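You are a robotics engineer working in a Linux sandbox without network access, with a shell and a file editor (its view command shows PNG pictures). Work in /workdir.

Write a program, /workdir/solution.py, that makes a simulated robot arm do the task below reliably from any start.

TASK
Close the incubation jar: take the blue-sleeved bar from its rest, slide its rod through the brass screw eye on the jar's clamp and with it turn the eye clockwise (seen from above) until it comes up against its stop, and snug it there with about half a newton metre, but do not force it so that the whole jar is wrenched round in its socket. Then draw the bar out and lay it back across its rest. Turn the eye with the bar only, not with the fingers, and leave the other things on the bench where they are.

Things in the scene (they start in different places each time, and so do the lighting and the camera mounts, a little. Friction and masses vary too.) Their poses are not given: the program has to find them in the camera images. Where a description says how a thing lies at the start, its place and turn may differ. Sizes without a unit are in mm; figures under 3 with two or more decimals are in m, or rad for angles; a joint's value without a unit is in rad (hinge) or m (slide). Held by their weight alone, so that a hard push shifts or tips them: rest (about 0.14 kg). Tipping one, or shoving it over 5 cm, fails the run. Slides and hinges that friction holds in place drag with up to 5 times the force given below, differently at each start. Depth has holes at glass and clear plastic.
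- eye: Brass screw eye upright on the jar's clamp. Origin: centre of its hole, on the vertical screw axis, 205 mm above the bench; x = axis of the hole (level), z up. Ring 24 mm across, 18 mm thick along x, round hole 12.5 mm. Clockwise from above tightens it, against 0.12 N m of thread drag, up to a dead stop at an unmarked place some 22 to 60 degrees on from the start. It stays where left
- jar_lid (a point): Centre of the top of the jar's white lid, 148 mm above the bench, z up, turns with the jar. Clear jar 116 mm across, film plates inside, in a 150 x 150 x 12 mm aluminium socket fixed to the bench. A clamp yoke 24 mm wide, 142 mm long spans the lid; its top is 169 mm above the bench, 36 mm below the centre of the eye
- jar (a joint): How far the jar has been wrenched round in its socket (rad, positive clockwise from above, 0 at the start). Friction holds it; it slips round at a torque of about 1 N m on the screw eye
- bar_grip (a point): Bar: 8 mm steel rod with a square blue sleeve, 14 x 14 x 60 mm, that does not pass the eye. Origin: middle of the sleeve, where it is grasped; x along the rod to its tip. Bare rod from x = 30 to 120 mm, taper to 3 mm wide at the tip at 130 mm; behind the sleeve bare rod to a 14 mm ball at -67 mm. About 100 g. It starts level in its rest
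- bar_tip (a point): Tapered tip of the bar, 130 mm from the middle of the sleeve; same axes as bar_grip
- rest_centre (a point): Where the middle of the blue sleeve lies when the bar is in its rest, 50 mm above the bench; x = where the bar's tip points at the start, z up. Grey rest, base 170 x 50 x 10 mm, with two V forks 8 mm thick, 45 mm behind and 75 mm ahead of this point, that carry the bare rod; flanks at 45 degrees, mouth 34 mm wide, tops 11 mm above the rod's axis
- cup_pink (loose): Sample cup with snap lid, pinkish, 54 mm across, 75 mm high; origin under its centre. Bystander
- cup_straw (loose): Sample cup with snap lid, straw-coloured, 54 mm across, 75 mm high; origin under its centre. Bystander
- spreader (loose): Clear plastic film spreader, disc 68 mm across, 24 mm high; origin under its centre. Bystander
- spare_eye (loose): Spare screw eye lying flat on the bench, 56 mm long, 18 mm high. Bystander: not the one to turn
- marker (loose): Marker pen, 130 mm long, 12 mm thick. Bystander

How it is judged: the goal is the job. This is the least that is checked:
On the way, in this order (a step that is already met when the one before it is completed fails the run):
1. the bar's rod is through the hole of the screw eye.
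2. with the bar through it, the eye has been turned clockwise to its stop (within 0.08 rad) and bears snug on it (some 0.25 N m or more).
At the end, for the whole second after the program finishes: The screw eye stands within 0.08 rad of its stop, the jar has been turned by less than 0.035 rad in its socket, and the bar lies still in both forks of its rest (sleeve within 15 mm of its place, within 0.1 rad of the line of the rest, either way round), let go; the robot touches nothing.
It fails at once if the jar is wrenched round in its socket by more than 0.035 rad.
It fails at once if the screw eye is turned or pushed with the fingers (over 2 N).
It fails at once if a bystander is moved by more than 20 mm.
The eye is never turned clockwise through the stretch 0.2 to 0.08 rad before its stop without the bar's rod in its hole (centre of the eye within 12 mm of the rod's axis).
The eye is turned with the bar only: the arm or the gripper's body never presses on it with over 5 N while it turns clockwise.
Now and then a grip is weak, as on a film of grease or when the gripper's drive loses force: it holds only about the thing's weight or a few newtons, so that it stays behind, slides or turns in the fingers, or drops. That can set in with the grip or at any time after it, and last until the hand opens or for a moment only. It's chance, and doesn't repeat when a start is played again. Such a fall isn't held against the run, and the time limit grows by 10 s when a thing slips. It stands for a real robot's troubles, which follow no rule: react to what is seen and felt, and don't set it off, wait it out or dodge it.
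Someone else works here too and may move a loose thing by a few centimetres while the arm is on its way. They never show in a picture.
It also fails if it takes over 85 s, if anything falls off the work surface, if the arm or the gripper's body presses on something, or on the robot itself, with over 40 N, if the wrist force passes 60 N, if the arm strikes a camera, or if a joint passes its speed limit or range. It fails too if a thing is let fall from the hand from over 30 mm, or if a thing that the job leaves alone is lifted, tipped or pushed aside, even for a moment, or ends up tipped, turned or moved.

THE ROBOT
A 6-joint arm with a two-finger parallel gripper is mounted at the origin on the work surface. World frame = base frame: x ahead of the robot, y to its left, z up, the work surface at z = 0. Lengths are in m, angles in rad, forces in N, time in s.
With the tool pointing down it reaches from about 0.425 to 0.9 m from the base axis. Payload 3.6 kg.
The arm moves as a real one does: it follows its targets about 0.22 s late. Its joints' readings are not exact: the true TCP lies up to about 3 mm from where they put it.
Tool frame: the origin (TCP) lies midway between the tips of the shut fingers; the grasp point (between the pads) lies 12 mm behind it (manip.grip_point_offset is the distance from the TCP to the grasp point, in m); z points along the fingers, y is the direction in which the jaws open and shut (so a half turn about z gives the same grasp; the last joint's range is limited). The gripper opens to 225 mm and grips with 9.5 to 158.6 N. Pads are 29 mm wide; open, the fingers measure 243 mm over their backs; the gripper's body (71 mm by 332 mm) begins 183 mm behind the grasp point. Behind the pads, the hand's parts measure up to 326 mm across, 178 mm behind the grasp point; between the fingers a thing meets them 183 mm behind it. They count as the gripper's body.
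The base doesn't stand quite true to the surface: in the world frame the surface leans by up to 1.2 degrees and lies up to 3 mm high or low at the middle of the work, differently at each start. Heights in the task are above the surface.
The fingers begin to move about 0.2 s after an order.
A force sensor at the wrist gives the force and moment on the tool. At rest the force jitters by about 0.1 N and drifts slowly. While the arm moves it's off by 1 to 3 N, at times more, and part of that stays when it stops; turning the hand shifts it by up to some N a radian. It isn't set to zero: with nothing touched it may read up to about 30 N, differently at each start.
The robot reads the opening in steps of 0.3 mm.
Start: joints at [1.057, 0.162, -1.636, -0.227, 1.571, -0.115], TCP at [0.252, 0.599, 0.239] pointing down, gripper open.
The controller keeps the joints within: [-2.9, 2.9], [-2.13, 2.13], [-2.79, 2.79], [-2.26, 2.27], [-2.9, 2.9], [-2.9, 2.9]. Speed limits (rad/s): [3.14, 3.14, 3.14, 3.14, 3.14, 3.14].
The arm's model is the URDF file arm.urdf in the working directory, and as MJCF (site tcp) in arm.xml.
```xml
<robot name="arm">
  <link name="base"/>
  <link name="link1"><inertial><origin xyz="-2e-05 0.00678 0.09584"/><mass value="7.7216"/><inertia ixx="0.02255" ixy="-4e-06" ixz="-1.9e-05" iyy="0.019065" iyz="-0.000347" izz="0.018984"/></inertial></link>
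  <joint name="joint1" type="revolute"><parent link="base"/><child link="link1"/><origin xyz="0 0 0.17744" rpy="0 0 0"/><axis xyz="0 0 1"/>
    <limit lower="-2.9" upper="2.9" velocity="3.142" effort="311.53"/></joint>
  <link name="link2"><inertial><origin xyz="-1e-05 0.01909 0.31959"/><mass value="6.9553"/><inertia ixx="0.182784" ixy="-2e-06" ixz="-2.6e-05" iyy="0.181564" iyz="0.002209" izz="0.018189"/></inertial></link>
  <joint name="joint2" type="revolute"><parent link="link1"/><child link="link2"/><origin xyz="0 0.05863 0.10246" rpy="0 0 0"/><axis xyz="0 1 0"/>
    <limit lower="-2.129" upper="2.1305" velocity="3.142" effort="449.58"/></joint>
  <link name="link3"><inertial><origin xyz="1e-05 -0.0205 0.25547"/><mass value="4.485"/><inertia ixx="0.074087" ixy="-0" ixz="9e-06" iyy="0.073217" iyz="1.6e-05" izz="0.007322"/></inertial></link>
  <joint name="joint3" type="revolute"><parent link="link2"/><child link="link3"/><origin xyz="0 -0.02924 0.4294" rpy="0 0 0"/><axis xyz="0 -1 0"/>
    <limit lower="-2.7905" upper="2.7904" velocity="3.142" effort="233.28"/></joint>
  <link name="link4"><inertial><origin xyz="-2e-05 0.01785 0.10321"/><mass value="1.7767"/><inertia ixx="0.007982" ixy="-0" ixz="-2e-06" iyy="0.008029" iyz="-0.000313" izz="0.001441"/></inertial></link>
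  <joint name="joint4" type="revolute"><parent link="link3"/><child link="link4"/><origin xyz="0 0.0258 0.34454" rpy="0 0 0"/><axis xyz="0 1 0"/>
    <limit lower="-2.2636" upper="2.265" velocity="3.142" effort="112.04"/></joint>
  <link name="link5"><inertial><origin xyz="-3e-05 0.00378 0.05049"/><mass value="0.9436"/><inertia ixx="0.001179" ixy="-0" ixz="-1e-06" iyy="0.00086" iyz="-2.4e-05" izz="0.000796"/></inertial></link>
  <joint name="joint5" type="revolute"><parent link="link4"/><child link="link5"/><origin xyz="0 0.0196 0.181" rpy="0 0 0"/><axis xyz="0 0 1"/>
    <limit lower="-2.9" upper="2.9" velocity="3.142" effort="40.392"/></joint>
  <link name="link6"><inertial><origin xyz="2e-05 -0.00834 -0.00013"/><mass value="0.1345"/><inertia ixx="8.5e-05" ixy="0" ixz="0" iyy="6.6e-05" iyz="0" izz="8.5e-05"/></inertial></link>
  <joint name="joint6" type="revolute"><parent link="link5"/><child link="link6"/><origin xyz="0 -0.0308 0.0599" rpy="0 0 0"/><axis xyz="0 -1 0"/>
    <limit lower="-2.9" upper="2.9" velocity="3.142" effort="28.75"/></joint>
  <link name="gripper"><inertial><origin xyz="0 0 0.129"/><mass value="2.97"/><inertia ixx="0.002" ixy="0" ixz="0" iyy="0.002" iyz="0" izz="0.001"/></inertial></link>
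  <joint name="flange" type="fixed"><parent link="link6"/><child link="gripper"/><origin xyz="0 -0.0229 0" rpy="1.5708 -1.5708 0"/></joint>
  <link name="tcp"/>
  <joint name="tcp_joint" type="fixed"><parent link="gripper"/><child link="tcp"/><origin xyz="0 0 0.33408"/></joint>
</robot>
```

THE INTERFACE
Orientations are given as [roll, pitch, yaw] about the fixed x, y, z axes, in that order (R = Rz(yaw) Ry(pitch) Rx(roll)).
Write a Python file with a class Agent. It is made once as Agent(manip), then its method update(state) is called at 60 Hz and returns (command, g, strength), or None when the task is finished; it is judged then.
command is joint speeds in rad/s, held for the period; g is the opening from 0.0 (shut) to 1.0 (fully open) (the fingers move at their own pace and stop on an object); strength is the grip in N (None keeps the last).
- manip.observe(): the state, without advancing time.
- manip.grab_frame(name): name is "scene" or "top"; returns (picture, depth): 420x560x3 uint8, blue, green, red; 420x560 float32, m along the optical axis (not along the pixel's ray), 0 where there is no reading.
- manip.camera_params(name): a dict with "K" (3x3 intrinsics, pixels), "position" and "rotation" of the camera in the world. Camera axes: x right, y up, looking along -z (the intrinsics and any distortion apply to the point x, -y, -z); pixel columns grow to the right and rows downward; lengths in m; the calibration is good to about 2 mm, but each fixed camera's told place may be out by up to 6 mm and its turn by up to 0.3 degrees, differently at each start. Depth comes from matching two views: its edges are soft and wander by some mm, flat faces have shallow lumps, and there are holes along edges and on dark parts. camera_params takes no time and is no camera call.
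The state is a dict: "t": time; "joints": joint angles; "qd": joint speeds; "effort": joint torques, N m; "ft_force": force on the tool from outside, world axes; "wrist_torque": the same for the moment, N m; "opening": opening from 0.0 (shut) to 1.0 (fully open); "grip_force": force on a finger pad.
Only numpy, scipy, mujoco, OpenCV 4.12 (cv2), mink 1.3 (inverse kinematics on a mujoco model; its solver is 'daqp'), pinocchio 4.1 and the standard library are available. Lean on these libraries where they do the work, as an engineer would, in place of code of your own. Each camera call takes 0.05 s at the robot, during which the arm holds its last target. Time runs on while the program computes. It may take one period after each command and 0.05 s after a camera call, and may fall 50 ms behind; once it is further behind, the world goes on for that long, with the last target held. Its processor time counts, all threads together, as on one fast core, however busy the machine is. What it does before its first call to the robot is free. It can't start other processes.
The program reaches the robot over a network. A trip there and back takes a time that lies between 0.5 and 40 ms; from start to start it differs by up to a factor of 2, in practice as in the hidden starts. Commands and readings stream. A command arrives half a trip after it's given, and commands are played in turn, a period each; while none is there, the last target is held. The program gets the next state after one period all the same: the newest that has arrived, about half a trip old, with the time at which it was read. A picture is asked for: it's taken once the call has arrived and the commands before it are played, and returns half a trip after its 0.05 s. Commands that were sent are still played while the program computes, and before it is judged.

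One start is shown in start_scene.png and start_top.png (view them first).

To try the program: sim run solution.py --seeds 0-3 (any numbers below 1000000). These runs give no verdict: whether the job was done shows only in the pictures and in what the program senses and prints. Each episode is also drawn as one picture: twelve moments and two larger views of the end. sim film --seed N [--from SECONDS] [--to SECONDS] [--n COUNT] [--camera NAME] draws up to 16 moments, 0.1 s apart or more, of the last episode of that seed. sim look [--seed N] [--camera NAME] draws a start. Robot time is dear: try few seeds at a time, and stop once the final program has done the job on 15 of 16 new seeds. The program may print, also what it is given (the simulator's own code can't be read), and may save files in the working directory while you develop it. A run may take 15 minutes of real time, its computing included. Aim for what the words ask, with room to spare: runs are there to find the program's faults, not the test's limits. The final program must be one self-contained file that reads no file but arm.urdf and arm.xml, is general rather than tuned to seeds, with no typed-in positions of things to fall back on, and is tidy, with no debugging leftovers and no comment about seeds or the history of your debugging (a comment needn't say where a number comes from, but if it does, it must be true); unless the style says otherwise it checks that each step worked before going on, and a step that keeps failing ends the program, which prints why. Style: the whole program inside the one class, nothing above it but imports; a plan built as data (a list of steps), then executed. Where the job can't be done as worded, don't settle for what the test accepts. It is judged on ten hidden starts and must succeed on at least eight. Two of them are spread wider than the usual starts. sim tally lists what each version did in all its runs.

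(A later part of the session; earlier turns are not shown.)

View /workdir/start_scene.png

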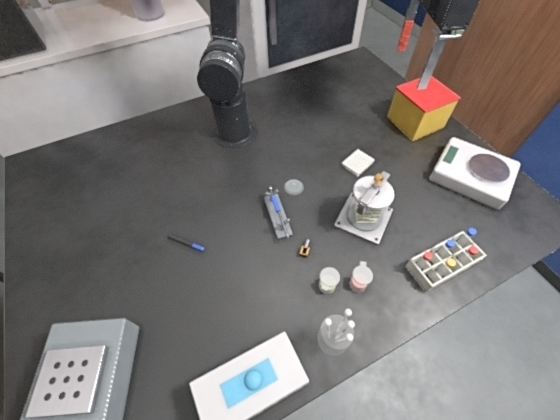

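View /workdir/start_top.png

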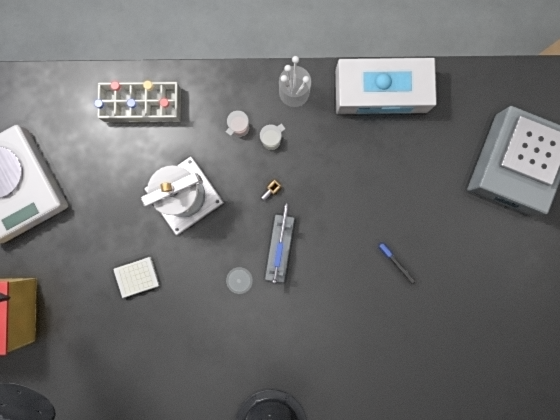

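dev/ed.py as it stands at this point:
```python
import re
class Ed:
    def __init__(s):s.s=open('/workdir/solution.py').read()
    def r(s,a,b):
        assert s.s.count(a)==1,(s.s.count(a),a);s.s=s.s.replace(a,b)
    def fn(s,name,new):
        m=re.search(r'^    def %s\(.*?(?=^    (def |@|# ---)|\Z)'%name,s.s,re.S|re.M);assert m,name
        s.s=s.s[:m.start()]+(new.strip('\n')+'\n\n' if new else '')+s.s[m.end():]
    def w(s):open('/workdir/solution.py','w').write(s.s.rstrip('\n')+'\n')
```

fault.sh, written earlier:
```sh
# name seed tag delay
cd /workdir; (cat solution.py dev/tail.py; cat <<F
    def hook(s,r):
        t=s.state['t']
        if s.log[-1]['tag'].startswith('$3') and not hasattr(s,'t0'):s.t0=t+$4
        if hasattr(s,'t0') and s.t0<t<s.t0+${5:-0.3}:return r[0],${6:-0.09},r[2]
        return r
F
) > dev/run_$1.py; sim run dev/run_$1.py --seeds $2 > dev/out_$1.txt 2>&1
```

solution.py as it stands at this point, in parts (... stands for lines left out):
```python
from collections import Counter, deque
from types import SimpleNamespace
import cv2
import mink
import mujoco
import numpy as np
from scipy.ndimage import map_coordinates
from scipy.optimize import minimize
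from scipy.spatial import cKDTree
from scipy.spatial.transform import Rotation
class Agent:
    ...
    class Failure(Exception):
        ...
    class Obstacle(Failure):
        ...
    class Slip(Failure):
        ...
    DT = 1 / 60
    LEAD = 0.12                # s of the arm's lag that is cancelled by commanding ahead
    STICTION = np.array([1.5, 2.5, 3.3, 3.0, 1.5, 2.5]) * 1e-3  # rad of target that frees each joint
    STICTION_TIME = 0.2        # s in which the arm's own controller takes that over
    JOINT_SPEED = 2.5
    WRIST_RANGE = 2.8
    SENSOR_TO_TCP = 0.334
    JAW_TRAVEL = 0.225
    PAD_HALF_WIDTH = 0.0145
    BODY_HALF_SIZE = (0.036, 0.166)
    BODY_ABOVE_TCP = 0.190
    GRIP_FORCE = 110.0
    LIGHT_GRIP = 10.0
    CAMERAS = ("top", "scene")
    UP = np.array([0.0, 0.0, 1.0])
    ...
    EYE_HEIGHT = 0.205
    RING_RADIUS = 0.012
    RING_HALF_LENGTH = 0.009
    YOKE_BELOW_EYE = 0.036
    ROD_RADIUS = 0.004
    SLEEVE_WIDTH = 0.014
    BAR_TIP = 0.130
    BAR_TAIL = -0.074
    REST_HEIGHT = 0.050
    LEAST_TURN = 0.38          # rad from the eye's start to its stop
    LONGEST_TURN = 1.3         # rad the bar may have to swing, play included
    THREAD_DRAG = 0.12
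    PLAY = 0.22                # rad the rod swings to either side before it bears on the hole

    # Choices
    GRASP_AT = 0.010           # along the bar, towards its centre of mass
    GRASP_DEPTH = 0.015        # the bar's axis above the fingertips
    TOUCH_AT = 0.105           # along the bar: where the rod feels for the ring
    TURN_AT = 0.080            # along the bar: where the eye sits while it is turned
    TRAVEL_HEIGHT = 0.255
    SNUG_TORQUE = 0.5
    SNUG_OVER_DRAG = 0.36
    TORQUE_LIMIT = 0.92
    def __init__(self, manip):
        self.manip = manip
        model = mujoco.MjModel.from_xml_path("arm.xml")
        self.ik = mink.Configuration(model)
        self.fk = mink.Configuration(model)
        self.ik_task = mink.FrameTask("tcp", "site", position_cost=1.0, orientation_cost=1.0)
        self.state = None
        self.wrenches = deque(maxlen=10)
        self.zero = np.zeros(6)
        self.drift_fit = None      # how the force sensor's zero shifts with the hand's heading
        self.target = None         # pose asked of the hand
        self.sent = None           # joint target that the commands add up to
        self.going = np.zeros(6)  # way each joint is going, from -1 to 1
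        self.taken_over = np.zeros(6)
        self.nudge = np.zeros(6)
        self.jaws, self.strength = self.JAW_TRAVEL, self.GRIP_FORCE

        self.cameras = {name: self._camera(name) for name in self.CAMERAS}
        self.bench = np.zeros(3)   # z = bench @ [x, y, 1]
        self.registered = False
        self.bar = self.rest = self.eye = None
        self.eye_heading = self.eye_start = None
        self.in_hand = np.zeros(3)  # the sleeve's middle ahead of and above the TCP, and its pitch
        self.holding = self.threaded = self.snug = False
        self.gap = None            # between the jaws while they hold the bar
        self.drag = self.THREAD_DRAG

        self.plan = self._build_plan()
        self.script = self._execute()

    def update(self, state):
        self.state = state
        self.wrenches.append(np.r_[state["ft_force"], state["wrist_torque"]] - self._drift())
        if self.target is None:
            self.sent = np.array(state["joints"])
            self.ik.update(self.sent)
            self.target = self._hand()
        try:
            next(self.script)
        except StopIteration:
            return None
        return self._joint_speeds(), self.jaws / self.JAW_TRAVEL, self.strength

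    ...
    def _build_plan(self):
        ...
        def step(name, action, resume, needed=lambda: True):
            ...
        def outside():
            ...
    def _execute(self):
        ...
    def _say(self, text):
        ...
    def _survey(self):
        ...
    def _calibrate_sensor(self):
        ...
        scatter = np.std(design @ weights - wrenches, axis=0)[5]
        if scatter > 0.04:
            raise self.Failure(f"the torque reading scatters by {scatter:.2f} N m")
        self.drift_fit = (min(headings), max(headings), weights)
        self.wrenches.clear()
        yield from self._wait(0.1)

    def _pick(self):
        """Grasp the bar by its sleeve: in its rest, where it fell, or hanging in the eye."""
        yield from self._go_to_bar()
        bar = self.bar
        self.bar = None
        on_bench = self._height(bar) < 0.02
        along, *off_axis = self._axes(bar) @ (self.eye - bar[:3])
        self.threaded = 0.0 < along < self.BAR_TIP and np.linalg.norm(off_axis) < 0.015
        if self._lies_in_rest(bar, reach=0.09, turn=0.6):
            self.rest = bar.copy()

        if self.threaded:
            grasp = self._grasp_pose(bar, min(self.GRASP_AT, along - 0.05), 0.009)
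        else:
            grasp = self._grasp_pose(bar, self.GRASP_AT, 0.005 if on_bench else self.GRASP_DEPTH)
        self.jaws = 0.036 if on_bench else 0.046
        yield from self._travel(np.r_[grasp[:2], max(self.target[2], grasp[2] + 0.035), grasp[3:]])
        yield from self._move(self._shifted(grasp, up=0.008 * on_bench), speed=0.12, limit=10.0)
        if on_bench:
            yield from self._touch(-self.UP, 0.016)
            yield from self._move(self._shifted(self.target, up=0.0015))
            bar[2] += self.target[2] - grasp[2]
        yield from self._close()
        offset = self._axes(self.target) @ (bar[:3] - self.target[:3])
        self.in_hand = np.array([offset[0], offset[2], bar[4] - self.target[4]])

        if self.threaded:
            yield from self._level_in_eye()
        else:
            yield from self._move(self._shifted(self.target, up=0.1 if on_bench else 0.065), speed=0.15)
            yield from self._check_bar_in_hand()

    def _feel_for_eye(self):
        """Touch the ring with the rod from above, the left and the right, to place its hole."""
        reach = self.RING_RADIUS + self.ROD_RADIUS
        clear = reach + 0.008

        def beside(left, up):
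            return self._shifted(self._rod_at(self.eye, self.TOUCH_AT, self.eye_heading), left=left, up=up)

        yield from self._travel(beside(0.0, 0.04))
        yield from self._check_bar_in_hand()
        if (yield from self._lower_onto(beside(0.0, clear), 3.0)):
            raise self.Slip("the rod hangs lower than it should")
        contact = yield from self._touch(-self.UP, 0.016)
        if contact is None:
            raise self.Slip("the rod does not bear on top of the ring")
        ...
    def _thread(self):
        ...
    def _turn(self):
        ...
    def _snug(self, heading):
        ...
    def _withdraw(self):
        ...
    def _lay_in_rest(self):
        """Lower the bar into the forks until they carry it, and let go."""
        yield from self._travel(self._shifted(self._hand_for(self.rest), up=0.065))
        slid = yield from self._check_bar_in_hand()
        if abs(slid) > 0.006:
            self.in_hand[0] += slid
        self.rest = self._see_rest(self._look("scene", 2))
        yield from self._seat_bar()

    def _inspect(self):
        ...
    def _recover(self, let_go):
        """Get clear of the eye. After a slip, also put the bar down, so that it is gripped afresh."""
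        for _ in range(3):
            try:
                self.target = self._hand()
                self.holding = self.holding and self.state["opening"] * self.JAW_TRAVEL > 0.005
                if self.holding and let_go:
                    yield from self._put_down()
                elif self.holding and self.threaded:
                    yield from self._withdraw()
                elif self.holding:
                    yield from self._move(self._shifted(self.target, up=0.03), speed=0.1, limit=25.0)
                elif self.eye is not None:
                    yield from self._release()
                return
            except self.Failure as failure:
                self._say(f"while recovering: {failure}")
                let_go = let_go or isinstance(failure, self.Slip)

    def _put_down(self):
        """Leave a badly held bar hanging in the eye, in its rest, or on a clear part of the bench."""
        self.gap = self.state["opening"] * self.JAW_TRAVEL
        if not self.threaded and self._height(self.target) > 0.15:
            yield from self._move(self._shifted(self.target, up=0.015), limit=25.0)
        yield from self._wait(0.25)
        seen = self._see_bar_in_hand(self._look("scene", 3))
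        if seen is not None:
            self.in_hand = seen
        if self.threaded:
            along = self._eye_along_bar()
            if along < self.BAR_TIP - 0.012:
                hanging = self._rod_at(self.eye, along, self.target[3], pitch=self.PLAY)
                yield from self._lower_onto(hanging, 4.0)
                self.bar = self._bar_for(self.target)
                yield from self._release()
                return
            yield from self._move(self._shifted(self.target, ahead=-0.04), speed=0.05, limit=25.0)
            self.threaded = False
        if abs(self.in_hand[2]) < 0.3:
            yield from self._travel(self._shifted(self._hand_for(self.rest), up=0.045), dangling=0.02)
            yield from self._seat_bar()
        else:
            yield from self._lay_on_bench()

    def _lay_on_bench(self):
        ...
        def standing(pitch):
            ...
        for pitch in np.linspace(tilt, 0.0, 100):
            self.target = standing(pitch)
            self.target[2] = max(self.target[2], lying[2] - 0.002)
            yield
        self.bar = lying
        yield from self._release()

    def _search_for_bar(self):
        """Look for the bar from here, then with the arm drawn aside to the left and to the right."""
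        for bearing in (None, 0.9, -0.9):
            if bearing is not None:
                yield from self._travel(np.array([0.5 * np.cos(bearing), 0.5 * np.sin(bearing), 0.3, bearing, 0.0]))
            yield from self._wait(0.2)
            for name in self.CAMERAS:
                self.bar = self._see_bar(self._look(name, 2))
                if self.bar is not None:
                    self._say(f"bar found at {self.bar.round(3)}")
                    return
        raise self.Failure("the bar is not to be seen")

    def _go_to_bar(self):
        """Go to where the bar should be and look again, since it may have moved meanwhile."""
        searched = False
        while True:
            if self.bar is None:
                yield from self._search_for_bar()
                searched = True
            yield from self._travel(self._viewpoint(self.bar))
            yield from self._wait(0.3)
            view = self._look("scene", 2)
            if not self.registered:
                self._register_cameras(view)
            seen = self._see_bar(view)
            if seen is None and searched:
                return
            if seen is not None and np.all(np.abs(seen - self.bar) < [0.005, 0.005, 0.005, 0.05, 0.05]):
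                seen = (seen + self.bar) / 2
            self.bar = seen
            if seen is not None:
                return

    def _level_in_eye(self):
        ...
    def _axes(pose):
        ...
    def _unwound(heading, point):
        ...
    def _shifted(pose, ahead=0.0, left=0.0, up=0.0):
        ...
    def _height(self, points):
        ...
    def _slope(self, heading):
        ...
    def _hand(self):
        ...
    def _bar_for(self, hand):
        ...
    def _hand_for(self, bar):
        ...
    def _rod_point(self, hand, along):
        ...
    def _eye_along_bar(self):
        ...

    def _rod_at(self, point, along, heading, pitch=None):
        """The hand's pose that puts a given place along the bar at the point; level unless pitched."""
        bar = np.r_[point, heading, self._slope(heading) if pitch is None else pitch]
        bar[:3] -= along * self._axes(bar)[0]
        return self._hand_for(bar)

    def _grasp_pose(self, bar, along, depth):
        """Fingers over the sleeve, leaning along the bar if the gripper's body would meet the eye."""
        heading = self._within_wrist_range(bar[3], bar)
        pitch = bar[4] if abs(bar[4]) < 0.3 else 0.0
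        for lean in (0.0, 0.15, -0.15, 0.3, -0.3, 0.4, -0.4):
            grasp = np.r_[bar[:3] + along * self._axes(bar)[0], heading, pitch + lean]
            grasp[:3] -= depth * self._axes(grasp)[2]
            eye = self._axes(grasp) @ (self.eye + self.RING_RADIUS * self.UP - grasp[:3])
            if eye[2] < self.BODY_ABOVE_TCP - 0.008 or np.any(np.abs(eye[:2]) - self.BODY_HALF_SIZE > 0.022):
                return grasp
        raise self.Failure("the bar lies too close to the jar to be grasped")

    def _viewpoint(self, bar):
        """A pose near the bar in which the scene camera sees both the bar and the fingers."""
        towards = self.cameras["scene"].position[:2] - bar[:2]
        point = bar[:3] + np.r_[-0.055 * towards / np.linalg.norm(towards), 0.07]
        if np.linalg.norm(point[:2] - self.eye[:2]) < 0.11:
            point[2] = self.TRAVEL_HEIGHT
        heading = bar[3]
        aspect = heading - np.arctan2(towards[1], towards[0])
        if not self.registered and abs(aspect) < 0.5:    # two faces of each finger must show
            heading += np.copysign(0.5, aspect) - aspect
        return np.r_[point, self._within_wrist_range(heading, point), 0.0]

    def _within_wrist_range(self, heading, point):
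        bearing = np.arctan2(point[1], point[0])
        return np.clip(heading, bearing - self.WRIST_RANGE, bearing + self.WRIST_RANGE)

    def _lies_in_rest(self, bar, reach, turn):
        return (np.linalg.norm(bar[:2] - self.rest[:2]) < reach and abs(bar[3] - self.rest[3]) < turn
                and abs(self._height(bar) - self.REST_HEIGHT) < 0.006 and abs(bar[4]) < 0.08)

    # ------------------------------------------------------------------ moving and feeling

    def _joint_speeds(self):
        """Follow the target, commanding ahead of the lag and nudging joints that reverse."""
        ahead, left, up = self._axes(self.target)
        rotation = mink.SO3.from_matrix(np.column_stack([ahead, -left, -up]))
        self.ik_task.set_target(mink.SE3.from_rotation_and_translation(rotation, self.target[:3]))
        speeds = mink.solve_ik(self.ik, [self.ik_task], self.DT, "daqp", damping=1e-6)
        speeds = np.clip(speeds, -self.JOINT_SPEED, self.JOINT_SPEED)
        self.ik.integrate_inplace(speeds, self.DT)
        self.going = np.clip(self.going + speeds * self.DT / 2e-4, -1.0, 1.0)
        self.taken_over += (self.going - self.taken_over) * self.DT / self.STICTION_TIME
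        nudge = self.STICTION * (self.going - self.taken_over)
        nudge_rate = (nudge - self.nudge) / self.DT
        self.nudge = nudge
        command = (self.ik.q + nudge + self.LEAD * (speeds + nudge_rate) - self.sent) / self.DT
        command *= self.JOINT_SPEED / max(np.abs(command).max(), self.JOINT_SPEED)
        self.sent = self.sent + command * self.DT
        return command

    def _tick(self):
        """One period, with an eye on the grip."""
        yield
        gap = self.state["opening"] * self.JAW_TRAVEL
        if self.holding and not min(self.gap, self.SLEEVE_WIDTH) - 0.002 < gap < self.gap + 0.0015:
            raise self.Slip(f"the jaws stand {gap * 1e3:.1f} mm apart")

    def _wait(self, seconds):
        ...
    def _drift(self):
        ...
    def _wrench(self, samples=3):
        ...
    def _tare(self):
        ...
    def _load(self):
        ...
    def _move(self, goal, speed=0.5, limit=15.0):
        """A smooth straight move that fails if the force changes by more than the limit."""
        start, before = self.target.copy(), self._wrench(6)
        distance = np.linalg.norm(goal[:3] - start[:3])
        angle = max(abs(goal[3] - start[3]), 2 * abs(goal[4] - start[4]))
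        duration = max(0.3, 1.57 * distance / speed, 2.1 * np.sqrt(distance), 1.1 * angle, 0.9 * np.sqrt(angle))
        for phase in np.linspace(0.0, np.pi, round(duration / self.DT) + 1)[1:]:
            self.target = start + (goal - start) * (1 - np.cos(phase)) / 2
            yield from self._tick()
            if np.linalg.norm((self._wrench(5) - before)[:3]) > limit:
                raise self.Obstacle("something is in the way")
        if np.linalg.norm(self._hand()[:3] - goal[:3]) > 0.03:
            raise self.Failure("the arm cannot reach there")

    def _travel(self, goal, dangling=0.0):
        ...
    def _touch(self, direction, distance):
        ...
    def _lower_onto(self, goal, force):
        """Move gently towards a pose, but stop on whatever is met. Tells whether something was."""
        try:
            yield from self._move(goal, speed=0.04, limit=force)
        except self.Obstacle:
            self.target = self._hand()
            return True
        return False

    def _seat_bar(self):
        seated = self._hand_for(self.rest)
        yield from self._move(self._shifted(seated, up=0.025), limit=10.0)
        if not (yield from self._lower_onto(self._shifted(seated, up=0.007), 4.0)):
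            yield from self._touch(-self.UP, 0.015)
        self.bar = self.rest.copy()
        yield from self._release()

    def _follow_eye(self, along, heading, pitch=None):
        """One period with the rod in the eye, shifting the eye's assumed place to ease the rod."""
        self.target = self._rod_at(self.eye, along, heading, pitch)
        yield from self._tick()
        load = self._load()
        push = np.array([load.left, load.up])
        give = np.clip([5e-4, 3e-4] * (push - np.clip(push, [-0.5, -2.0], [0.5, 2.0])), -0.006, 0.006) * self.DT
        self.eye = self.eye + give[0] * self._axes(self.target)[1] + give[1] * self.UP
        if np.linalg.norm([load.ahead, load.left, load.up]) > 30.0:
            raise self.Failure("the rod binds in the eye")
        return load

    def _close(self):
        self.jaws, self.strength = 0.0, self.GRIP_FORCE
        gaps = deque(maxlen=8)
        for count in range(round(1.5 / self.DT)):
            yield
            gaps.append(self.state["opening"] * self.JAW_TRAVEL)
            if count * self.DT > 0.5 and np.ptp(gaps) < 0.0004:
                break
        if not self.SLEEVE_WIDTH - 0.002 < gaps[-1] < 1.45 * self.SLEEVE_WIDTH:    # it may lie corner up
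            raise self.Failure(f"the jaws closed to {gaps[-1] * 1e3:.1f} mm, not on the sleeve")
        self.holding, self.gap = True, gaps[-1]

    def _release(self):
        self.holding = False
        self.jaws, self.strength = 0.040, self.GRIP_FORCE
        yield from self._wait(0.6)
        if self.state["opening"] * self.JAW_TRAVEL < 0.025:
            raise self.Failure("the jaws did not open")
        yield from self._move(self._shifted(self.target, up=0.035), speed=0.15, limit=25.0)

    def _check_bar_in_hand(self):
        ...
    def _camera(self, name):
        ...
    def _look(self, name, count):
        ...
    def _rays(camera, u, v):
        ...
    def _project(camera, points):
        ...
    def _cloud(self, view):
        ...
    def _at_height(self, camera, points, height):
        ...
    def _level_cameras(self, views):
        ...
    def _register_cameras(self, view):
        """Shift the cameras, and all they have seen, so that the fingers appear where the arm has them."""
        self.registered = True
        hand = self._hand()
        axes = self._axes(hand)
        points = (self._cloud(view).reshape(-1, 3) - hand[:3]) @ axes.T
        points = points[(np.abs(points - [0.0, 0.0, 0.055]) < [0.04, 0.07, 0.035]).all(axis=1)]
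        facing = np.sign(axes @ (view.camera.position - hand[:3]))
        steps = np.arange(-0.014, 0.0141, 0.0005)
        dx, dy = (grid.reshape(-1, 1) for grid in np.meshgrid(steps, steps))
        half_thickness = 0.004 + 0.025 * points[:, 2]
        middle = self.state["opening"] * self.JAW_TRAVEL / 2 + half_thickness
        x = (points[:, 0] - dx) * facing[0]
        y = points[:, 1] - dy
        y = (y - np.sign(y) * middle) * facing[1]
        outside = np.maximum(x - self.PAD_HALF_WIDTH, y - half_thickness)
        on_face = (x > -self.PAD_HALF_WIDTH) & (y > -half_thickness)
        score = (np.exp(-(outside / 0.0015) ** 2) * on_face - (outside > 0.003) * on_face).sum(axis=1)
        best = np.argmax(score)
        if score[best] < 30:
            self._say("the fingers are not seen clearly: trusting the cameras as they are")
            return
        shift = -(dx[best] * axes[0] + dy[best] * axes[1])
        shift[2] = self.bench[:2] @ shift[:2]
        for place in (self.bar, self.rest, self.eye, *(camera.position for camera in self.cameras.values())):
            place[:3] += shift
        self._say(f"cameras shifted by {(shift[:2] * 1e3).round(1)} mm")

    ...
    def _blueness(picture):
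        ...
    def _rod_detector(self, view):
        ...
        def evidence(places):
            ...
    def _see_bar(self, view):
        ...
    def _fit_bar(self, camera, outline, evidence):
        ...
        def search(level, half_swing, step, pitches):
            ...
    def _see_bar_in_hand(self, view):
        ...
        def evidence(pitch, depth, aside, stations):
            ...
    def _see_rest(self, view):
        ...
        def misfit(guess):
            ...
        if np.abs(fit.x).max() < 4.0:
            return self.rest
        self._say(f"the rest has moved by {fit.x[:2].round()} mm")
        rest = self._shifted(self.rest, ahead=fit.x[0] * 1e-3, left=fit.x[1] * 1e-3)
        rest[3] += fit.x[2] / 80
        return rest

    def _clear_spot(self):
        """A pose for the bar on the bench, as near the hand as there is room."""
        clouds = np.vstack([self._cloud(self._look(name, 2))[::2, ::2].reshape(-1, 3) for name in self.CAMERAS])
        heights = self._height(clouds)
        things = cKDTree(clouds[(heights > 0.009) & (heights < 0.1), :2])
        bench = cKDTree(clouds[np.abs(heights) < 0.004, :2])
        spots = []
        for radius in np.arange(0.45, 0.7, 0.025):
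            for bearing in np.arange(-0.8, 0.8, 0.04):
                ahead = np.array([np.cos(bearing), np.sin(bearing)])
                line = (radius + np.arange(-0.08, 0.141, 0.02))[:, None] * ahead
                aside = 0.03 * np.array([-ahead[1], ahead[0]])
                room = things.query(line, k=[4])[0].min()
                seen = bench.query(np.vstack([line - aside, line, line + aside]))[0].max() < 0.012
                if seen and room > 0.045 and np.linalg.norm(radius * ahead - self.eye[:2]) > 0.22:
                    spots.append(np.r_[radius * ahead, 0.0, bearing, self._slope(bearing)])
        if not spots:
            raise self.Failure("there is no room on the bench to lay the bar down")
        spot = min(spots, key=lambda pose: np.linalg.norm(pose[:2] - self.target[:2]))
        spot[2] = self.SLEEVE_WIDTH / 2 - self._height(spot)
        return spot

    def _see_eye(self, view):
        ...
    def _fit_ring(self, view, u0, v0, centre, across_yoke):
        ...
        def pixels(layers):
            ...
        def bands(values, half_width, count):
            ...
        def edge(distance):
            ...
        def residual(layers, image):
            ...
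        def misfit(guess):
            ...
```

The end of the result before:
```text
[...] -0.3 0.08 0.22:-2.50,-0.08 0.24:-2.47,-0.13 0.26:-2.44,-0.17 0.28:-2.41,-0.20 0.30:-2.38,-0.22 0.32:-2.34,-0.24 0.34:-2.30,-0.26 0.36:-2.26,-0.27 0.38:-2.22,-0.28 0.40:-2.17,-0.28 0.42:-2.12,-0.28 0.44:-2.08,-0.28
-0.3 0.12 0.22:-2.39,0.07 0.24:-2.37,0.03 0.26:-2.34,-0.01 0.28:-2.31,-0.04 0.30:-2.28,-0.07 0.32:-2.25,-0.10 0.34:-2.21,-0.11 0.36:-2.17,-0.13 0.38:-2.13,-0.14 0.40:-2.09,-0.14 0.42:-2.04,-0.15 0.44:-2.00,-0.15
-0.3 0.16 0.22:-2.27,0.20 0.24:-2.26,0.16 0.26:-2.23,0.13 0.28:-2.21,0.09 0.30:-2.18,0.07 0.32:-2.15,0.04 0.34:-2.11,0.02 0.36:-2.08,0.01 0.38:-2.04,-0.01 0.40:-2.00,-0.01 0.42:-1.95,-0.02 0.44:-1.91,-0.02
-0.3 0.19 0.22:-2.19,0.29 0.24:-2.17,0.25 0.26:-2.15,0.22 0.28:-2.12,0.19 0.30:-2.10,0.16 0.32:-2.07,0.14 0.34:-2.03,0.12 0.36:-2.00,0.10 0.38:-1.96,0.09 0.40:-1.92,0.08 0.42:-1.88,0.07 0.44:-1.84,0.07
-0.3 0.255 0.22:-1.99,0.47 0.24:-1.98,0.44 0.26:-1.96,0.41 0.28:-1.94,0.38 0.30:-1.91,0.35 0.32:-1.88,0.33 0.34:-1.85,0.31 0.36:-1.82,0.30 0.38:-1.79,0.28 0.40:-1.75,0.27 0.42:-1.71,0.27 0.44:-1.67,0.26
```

```bash
cd /workdir/dev; cat > e8.py <<'E'
from ed import Ed
e=Ed()
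e.fn('_pick','''
    def _pick(self):
        """Grasp the bar: in its rest, hanging in the eye, or wherever it fell."""
        yield from self._go_to_bar()
        bar = self.bar
        eye_along, *off_axis = self._axes(bar) @ (self.eye - bar[:3])
        self.threaded = 0.0 < eye_along < self.BAR_TIP and np.linalg.norm(off_axis) < 0.015
        in_rest = self._lies_in_rest(bar, reach=0.09, turn=0.6)
        if in_rest:
            self.rest = bar.copy()
            along, depth, self.jaws = self.GRASP_AT, self.GRASP_DEPTH, 0.046
        elif self.threaded:
            along, depth, self.jaws = min(self.GRASP_AT, eye_along - 0.05), 0.010, 0.040
        else:
            along, depth, self.jaws = self._clearest_place(bar), 0.011, 0.028

        grasp = self._grasp_pose(bar, along, depth)
        over = self._shifted(grasp, up=depth + 0.014)
        yield from self._travel(np.r_[over[:2], max(self.target[2], over[2]), over[3:]])
        yield from self._move(over, speed=0.2 if in_rest else 0.08, limit=8.0)
        if in_rest:
            yield from self._move(grasp, speed=0.06, limit=6.0)
        elif (yield from self._touch(-self.UP, over[2] - grasp[2])) is not None:
            yield from self._move(self._shifted(self.target, up=0.0015), limit=25.0)
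        by_sleeve = abs(along) < 0.025
        yield from self._close(self.SLEEVE_WIDTH if by_sleeve or along < self.BALL_FROM else 2 * self.ROD_RADIUS)
        hand = self._hand()
        offset = self._axes(hand) @ (bar[:3] - hand[:3])
        self.in_hand = np.array([offset[0], offset[2], bar[4] - hand[4]])
        self.bar = None

        if self.threaded:
            yield from self._level_in_eye()
            return
        yield from self._move(self._shifted(self.target, up=0.065 if in_rest else 0.1), speed=0.15, limit=20.0)
        if by_sleeve:
            yield from self._check_bar_in_hand()
        else:
            yield from self._travel(self._over_rest())
            yield from self._seat_bar()
            yield from self._pick()
''')
e.r("    BAR_TAIL = -0.074\n","    BAR_TAIL = -0.074\n    BALL_FROM = -0.060\n")
e.r("def _close(self):","def _close(self, width):")
e.fn('_close','''
    def _close(self, width):
        self.jaws, self.strength = 0.0, self.GRIP_FORCE
        yield from self._wait(0.3)
        yield from self._let_jaws_settle()
        if not width - 0.002 < self.gap < 1.45 * width:    # a square may lie corner up
            raise self.Failure(f"the jaws closed to {self.gap * 1e3:.1f} mm, not on the bar")
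        self.holding = True

    def _let_jaws_settle(self):
        gaps = deque(maxlen=14)
        for _ in range(round(1.5 / self.DT)):
            yield
            gaps.append(self._jaw_gap())
            if len(gaps) == gaps.maxlen and np.ptp(gaps) < 0.0004:
                break
        self.gap = gaps[-1]

    def _jaw_gap(self):
        return self.state["opening"] * self.JAW_TRAVEL
''')
e.r("""        gap = self.state["opening"] * self.JAW_TRAVEL
        if self.holding""","""        gap = self._jaw_gap()
        if self.holding""")
e.r("""        if self.state["opening"] * self.JAW_TRAVEL < 0.025:""","""        if self._jaw_gap() < self.jaws - 0.006:""")
e.r("""self.state["opening"] * self.JAW_TRAVEL / 2 +""","""self._jaw_gap() / 2 +""")
e.r("self.jaws, self.strength = 0.040, self.GRIP_FORCE","self.jaws, self.strength = 0.032, self.GRIP_FORCE")
e.r("""                self.target = self._hand()
                self.holding = self.holding and self.state["opening"] * self.JAW_TRAVEL > 0.005
""","""                yield from self._let_jaws_settle()
                self.holding = self.holding and self.gap > 0.005
""")
e.r("""        self.gap = self.state["opening"] * self.JAW_TRAVEL
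        if not self.threaded and self._height(self.target) > 0.15:
            yield from self._move(self._shifted(self.target, up=0.015), limit=25.0)
        yield from self._wait(0.25)
""","""        if not self.threaded:
            yield from self._move(self._shifted(self.target, up=0.015), limit=25.0)
            yield from self._wait(0.2)
""")
e.r("""        if abs(self.in_hand[2]) < 0.3:
            yield from self._travel(self._shifted(self._hand_for(self.rest), up=0.045), dangling=0.02)
""","""        if abs(self.in_hand[2]) < 0.42 and self._is_feasible(self._hand_for(self.rest)):
            yield from self._travel(self._over_rest(), dangling=self.BAR_TIP * abs(self.in_hand[2]))
""")
e.r("""        yield from self._travel(self._shifted(self._hand_for(self.rest), up=0.065))
""","""        yield from self._travel(self._over_rest())
""")
e.r("""        self.rest = self._see_rest(self._look("scene", 2))
        yield from self._seat_bar()""","""        yield from self._seat_bar()""")
e.r("""    def _seat_bar(self):
        seated""","""    def _seat_bar(self):
        \"\"\"From over the rest, find it afresh, lower the bar until the forks carry it, and let go.\"\"\"
        self.rest = self._see_rest(self._look("scene", 2))
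        seated""")
e.r('''        """Lower the bar into the forks until they carry it, and let go."""\n''','''        """Carry the bar back to its rest and leave it there."""\n''')
e.r("""            if np.linalg.norm((self._wrench(5) - before)[:3]) > limit:
""","""            if np.linalg.norm((self._wrench() - before)[:3]) > limit:
                self.target = self._hand()
""")
e.r("""        except self.Obstacle:
            self.target = self._hand()
""","""        except self.Obstacle:
""")
e.fn('_grasp_pose','''
    def _grasp_pose(self, bar, along, depth):
        """Fingers over a place along the bar; less deep or leaning if the eye or the reach calls for it."""
        heading = self._within_wrist_range(bar[3], bar)
        pitch = bar[4] if abs(bar[4]) < 0.35 else 0.0
        leans = (0.0, 0.15, -0.15, 0.3, -0.3, 0.4, -0.4)
        for lean, deep in [(0.0, depth)] + [(lean, min(depth, 0.009)) for lean in leans]:
            grasp = np.r_[bar[:3] + along * self._axes(bar)[0], heading, pitch + lean]
            grasp[:3] -= deep * self._axes(grasp)[2]
            if self._is_feasible(grasp):
                return grasp
        raise self.Failure("the bar lies where the hand cannot get at it")

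    def _is_feasible(self, hand):
        """Whether the arm can take this pose, with the gripper's body clear of the eye."""
        eye = self._axes(hand) @ (self.eye + self.RING_RADIUS * self.UP - hand[:3])
        if eye[2] > self.BODY_ABOVE_TCP - 0.007 and np.all(np.abs(eye[:2]) - self.BODY_HALF_SIZE < 0.02):
            return False
        self.scratch.update(self.ik.q)
        for _ in range(25):
            self.scratch.integrate_inplace(self._solve(self.scratch, hand), self.DT / 2)
        return np.linalg.norm(self.ik_task.compute_error(self.scratch)) < 1e-3 and abs(self.scratch.q[2]) < 2.75

    def _over_rest(self):
        return self._shifted(self._hand_for(self.rest), up=0.065)
''')
e.s=e.s.replace("self.fk","self.scratch")
e.r("""        ahead, left, up = self._axes(self.target)
        rotation = mink.SO3.from_matrix(np.column_stack([ahead, -left, -up]))
        self.ik_task.set_target(mink.SE3.from_rotation_and_translation(rotation, self.target[:3]))
        speeds = mink.solve_ik(self.ik, [self.ik_task], self.DT, "daqp", damping=1e-6)
        speeds = np.clip(speeds, -self.JOINT_SPEED, self.JOINT_SPEED)
""","""        speeds = np.clip(self._solve(self.ik, self.target), -self.JOINT_SPEED, self.JOINT_SPEED)
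""")
e.r("    def _joint_speeds(self):",'''    def _solve(self, configuration, hand):
        """Joint speeds that bring a configuration to the hand's pose in one period."""
        ahead, left, up = self._axes(hand)
        rotation = mink.SO3.from_matrix(np.column_stack([ahead, -left, -up]))
        self.ik_task.set_target(mink.SE3.from_rotation_and_translation(rotation, hand[:3]))
        return mink.solve_ik(configuration, [self.ik_task], self.DT, "daqp", damping=1e-6)

    def _joint_speeds(self):''')
e.fn('_search_for_bar','''
    def _search_for_bar(self):
        """Look for the bar from here, then with the arm drawn to the nearer side and to the other."""
        side = np.copysign(0.9, self.target[1])
        for bearing in (None, side, -side):
            if bearing is not None:
                yield from self._travel(np.array([0.45 * np.cos(bearing), 0.45 * np.sin(bearing), 0.3, bearing, 0.0]))
            yield from self._wait(0.2)
            for name in self.CAMERAS:
                view = self._look(name, 2)
                self.bar = self._see_bar(view)
                if self.bar is not None:
                    self._note_clutter(view)
                    self._say(f"bar found at {self.bar.round(3)}")
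                    return
        raise self.Failure("the bar is not to be seen")
''')
e.r("""            self.bar = seen
            if seen is not None:
                return
""","""            self.bar = seen
            if seen is not None:
                self._note_clutter(view)
                return
""")
e.r("    def _clear_spot(self):",'''    def _note_clutter(self, view):
        """Keep what is seen round the bar and below the hand."""
        cloud = self._cloud(view).reshape(-1, 3)
        self.clutter = cloud[(np.linalg.norm(cloud - self.bar[:3], axis=1) < 0.16) & (cloud[:, 2] < self.target[2] - 0.01)]

    def _clearest_place(self, bar):
        """Where along a fallen bar the fingers have room: on the sleeve, or else where no fork will be."""
        x, y, z = self._axes(bar) @ (self.clutter - bar[:3]).T
        beside = (np.abs(np.abs(y) - 0.02) < 0.007) & (z > -0.001)
        places = np.array([self.GRASP_AT, 0.0, 0.02, -0.01, -0.02, 0.048, 0.104, -0.072])
        crowding = np.count_nonzero(beside & (np.abs(x - places[:, None]) < 0.018), axis=1)
        points = bar[:3] + places[:, None] * self._axes(bar)[0]
        from_eye = np.linalg.norm(points[:, :2] - self.eye[:2], axis=1)
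        crowding += 50 * (from_eye < (0.09 if self._height(bar) < 0.14 else 0.04))
        return places[np.argmin(crowding + 0.5 * np.arange(len(places)) + 4 * (np.abs(places) > 0.025))]

    def _clear_spot(self):''')
e.r("self.bar = self.rest = self.eye = None","self.bar = self.rest = self.eye = self.clutter = None")
e.r("""        if np.linalg.norm([load.ahead, load.left, load.up]) > 30.0:
""","""        if np.linalg.norm([load.ahead, load.left, load.up]) > 30.0:
            self.target = self._hand()
""")
e.w()
E
python e8.py; bash fault.sh a 13 _feel 1.0 & bash fault.sh b 14 _feel 3.5 & bash fault.sh c 17 _feel 1.6 & bash fault.sh d 16 _lay 1.0 & wait; cat out_[abcd].txt
```

```text
seed 13: ran (70.5 s, 0.47 s of it while the program computed)
  peaks (forces smoothed over 0.04 s; joint_speed as a share of its limit): {'wrist_N': 6.64, 'joint_speed': 0.56}
  printed:
    [  0.0 s] bar at [ 0.599  0.102  0.051 -0.399], eye at [ 0.569 -0.074  0.205], hole 0.20 rad
    [  5.8 s] cameras shifted by [-5.7 -2.9] mm
    [  9.4 s]    inhand _pick [-1.  0.  0.]
    [ 10.7 s] feel failed: the jaws stand 15.0 mm apart
    [ 12.6 s] bar found at [ 0.657  0.152  0.013 -2.015  0.066]
    [ 22.2 s]    inhand _pick [  2.   0. -35.]
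    [ 26.1 s]    inhand _feel_for_eye [1. 0. 0.]
    [ 33.1 s] ring felt 24.8 mm wide, 0.4 mm left of and 0.7 mm above where it was expected
    [ 37.9 s]    inhand _thread [  2.   4. -35.]
    [ 37.9 s] the rod is through the eye
    [ 47.6 s] snug at 0.50 N m, against a thread drag of 0.16 N m
    [ 51.5 s]    inhand _withdraw [48. -3. 35.]
    [ 51.5 s]    inhand _withdraw [50.  0.  0.]
    [ 51.5 s] withdraw failed: the bar has slid 50 mm and turned 0.00 rad in the fingers
    [ 52.1 s]    inhand _recover [ 7. -4. 35.]
    [ 55.8 s] the rest has moved by [5. 5.] mm
    [ 63.8 s]    inhand _pick [-2.  0.  0.]
    [ 64.5 s]    inhand _lay_in_rest [-5.  0.  0.]
    [ 64.5 s] the rest has moved by [5. 0.] mm
    [ 68.9 s] done: the eye is snug and the bar is back in its rest
    /workdir/dev/log_224304184.pkl
seed 13 drawn, picture: /workdir/pics/film_30_13.png
1 run
seed 14: stopped at 21.82 s: the force at the wrist passed 60 N (21.82 s, 0.42 s of it while the program computed)
  peaks (forces smoothed over 0.04 s; joint_speed as a share of its limit): {'wrist_N': 61.26, 'joint_speed': 0.45}
  printed:
    [  0.0 s] bar at [0.515 0.232 0.048 0.17 ], eye at [ 0.487 -0.117  0.205], hole 0.38 rad
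    [  5.6 s] cameras shifted by [ 3.6 -3.4] mm
    [  9.3 s]    inhand _pick [  3.   0. -35.]
    [ 12.2 s]    inhand _feel_for_eye [ -3.   0. -35.]
    [ 13.1 s] feel failed: the jaws stand 15.0 mm apart
    [ 15.0 s] bar found at [ 0.258 -0.218  0.007  0.227  0.018]
    [ 21.8 s] pick failed: something is in the way
seed 14 drawn, picture: /workdir/pics/film_33_14.png
1 run
seed 17: ran (62.96 s, 0.47 s of it while the program computed)
  peaks (forces smoothed over 0.04 s; joint_speed as a share of its limit): {'wrist_N': 20.9, 'joint_speed': 0.53}
  printed:
    [  0.0 s] bar at [ 0.55  -0.16   0.048  0.094], eye at [0.694 0.017 0.206], hole -0.10 rad
    [  7.4 s] cameras shifted by [-0.7 -3.3] mm
    [ 11.1 s]    inhand _pick [   1.    1. -105.]
    [ 13.0 s] feel failed: the jaws stand 15.9 mm apart
    [ 14.9 s] bar found at [ 0.568  0.033  0.011 -0.905 -0.01 ]
    [ 20.8 s] pick failed: the jaws closed to 11.4 mm, not on the bar
    [ 28.8 s]    inhand _pick [ -1.   0. -35.]
    [ 31.1 s]    inhand _feel_for_eye [ 3. -0.  0.]
    [ 38.1 s] ring felt 24.1 mm wide, 1.1 mm left of and -0.7 mm above where it was expected
    [ 43.0 s]    inhand _thread [ 3. -0.  0.]
    [ 43.0 s] the rod is through the eye
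    [ 49.8 s] snug at 0.51 N m, against a thread drag of 0.13 N m
    [ 54.4 s]    inhand _withdraw [ 2. -0.  0.]
    [ 57.1 s]    inhand _lay_in_rest [ 2. -0.  0.]
    [ 61.4 s] done: the eye is snug and the bar is back in its rest
    /workdir/dev/log_224294721.pkl
seed 17 drawn, picture: /workdir/pics/film_32_17.png
1 run
seed 16: ran (57.03 s, 0.46 s of it while the program computed)
  peaks (forces smoothed over 0.04 s; joint_speed as a share of its limit): {'wrist_N': 12.97, 'joint_speed': 0.45}
  printed:
    [  0.0 s] bar at [0.461 0.262 0.049 0.28 ], eye at [ 0.44  -0.079  0.207], hole 0.05 rad
    [  6.0 s] cameras shifted by [3.4 1. ] mm
    [  9.6 s]    inhand _pick [ -5.   1. -35.]
    [ 12.4 s]    inhand _feel_for_eye [ 3. -4.  0.]
    [ 19.5 s] ring felt 25.3 mm wide, -0.7 mm left of and 0.1 mm above where it was expected
    [ 24.3 s]    inhand _thread [ 2. -0.  0.]
    [ 24.3 s] the rod is through the eye
    [ 32.4 s] snug at 0.53 N m, against a thread drag of 0.15 N m
    [ 37.1 s]    inhand _withdraw [ -8.   1. -70.]
    [ 38.4 s] lay failed: the jaws stand 15.9 mm apart
    [ 40.3 s] bar found at [ 0.395  0.25   0.019 -0.238 -0.002]
    [ 48.6 s]    inhand _pick [ -0.   3. -70.]
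    [ 51.3 s]    inhand _lay_in_rest [  1.  -1. -35.]
    [ 51.3 s] the rest has moved by [ 2. 28.] mm
    [ 55.5 s] done: the eye is snug and the bar is back in its rest
    /workdir/dev/log_224279055.pkl
seed 16 drawn, picture: /workdir/pics/film_31_16.png
1 run
```

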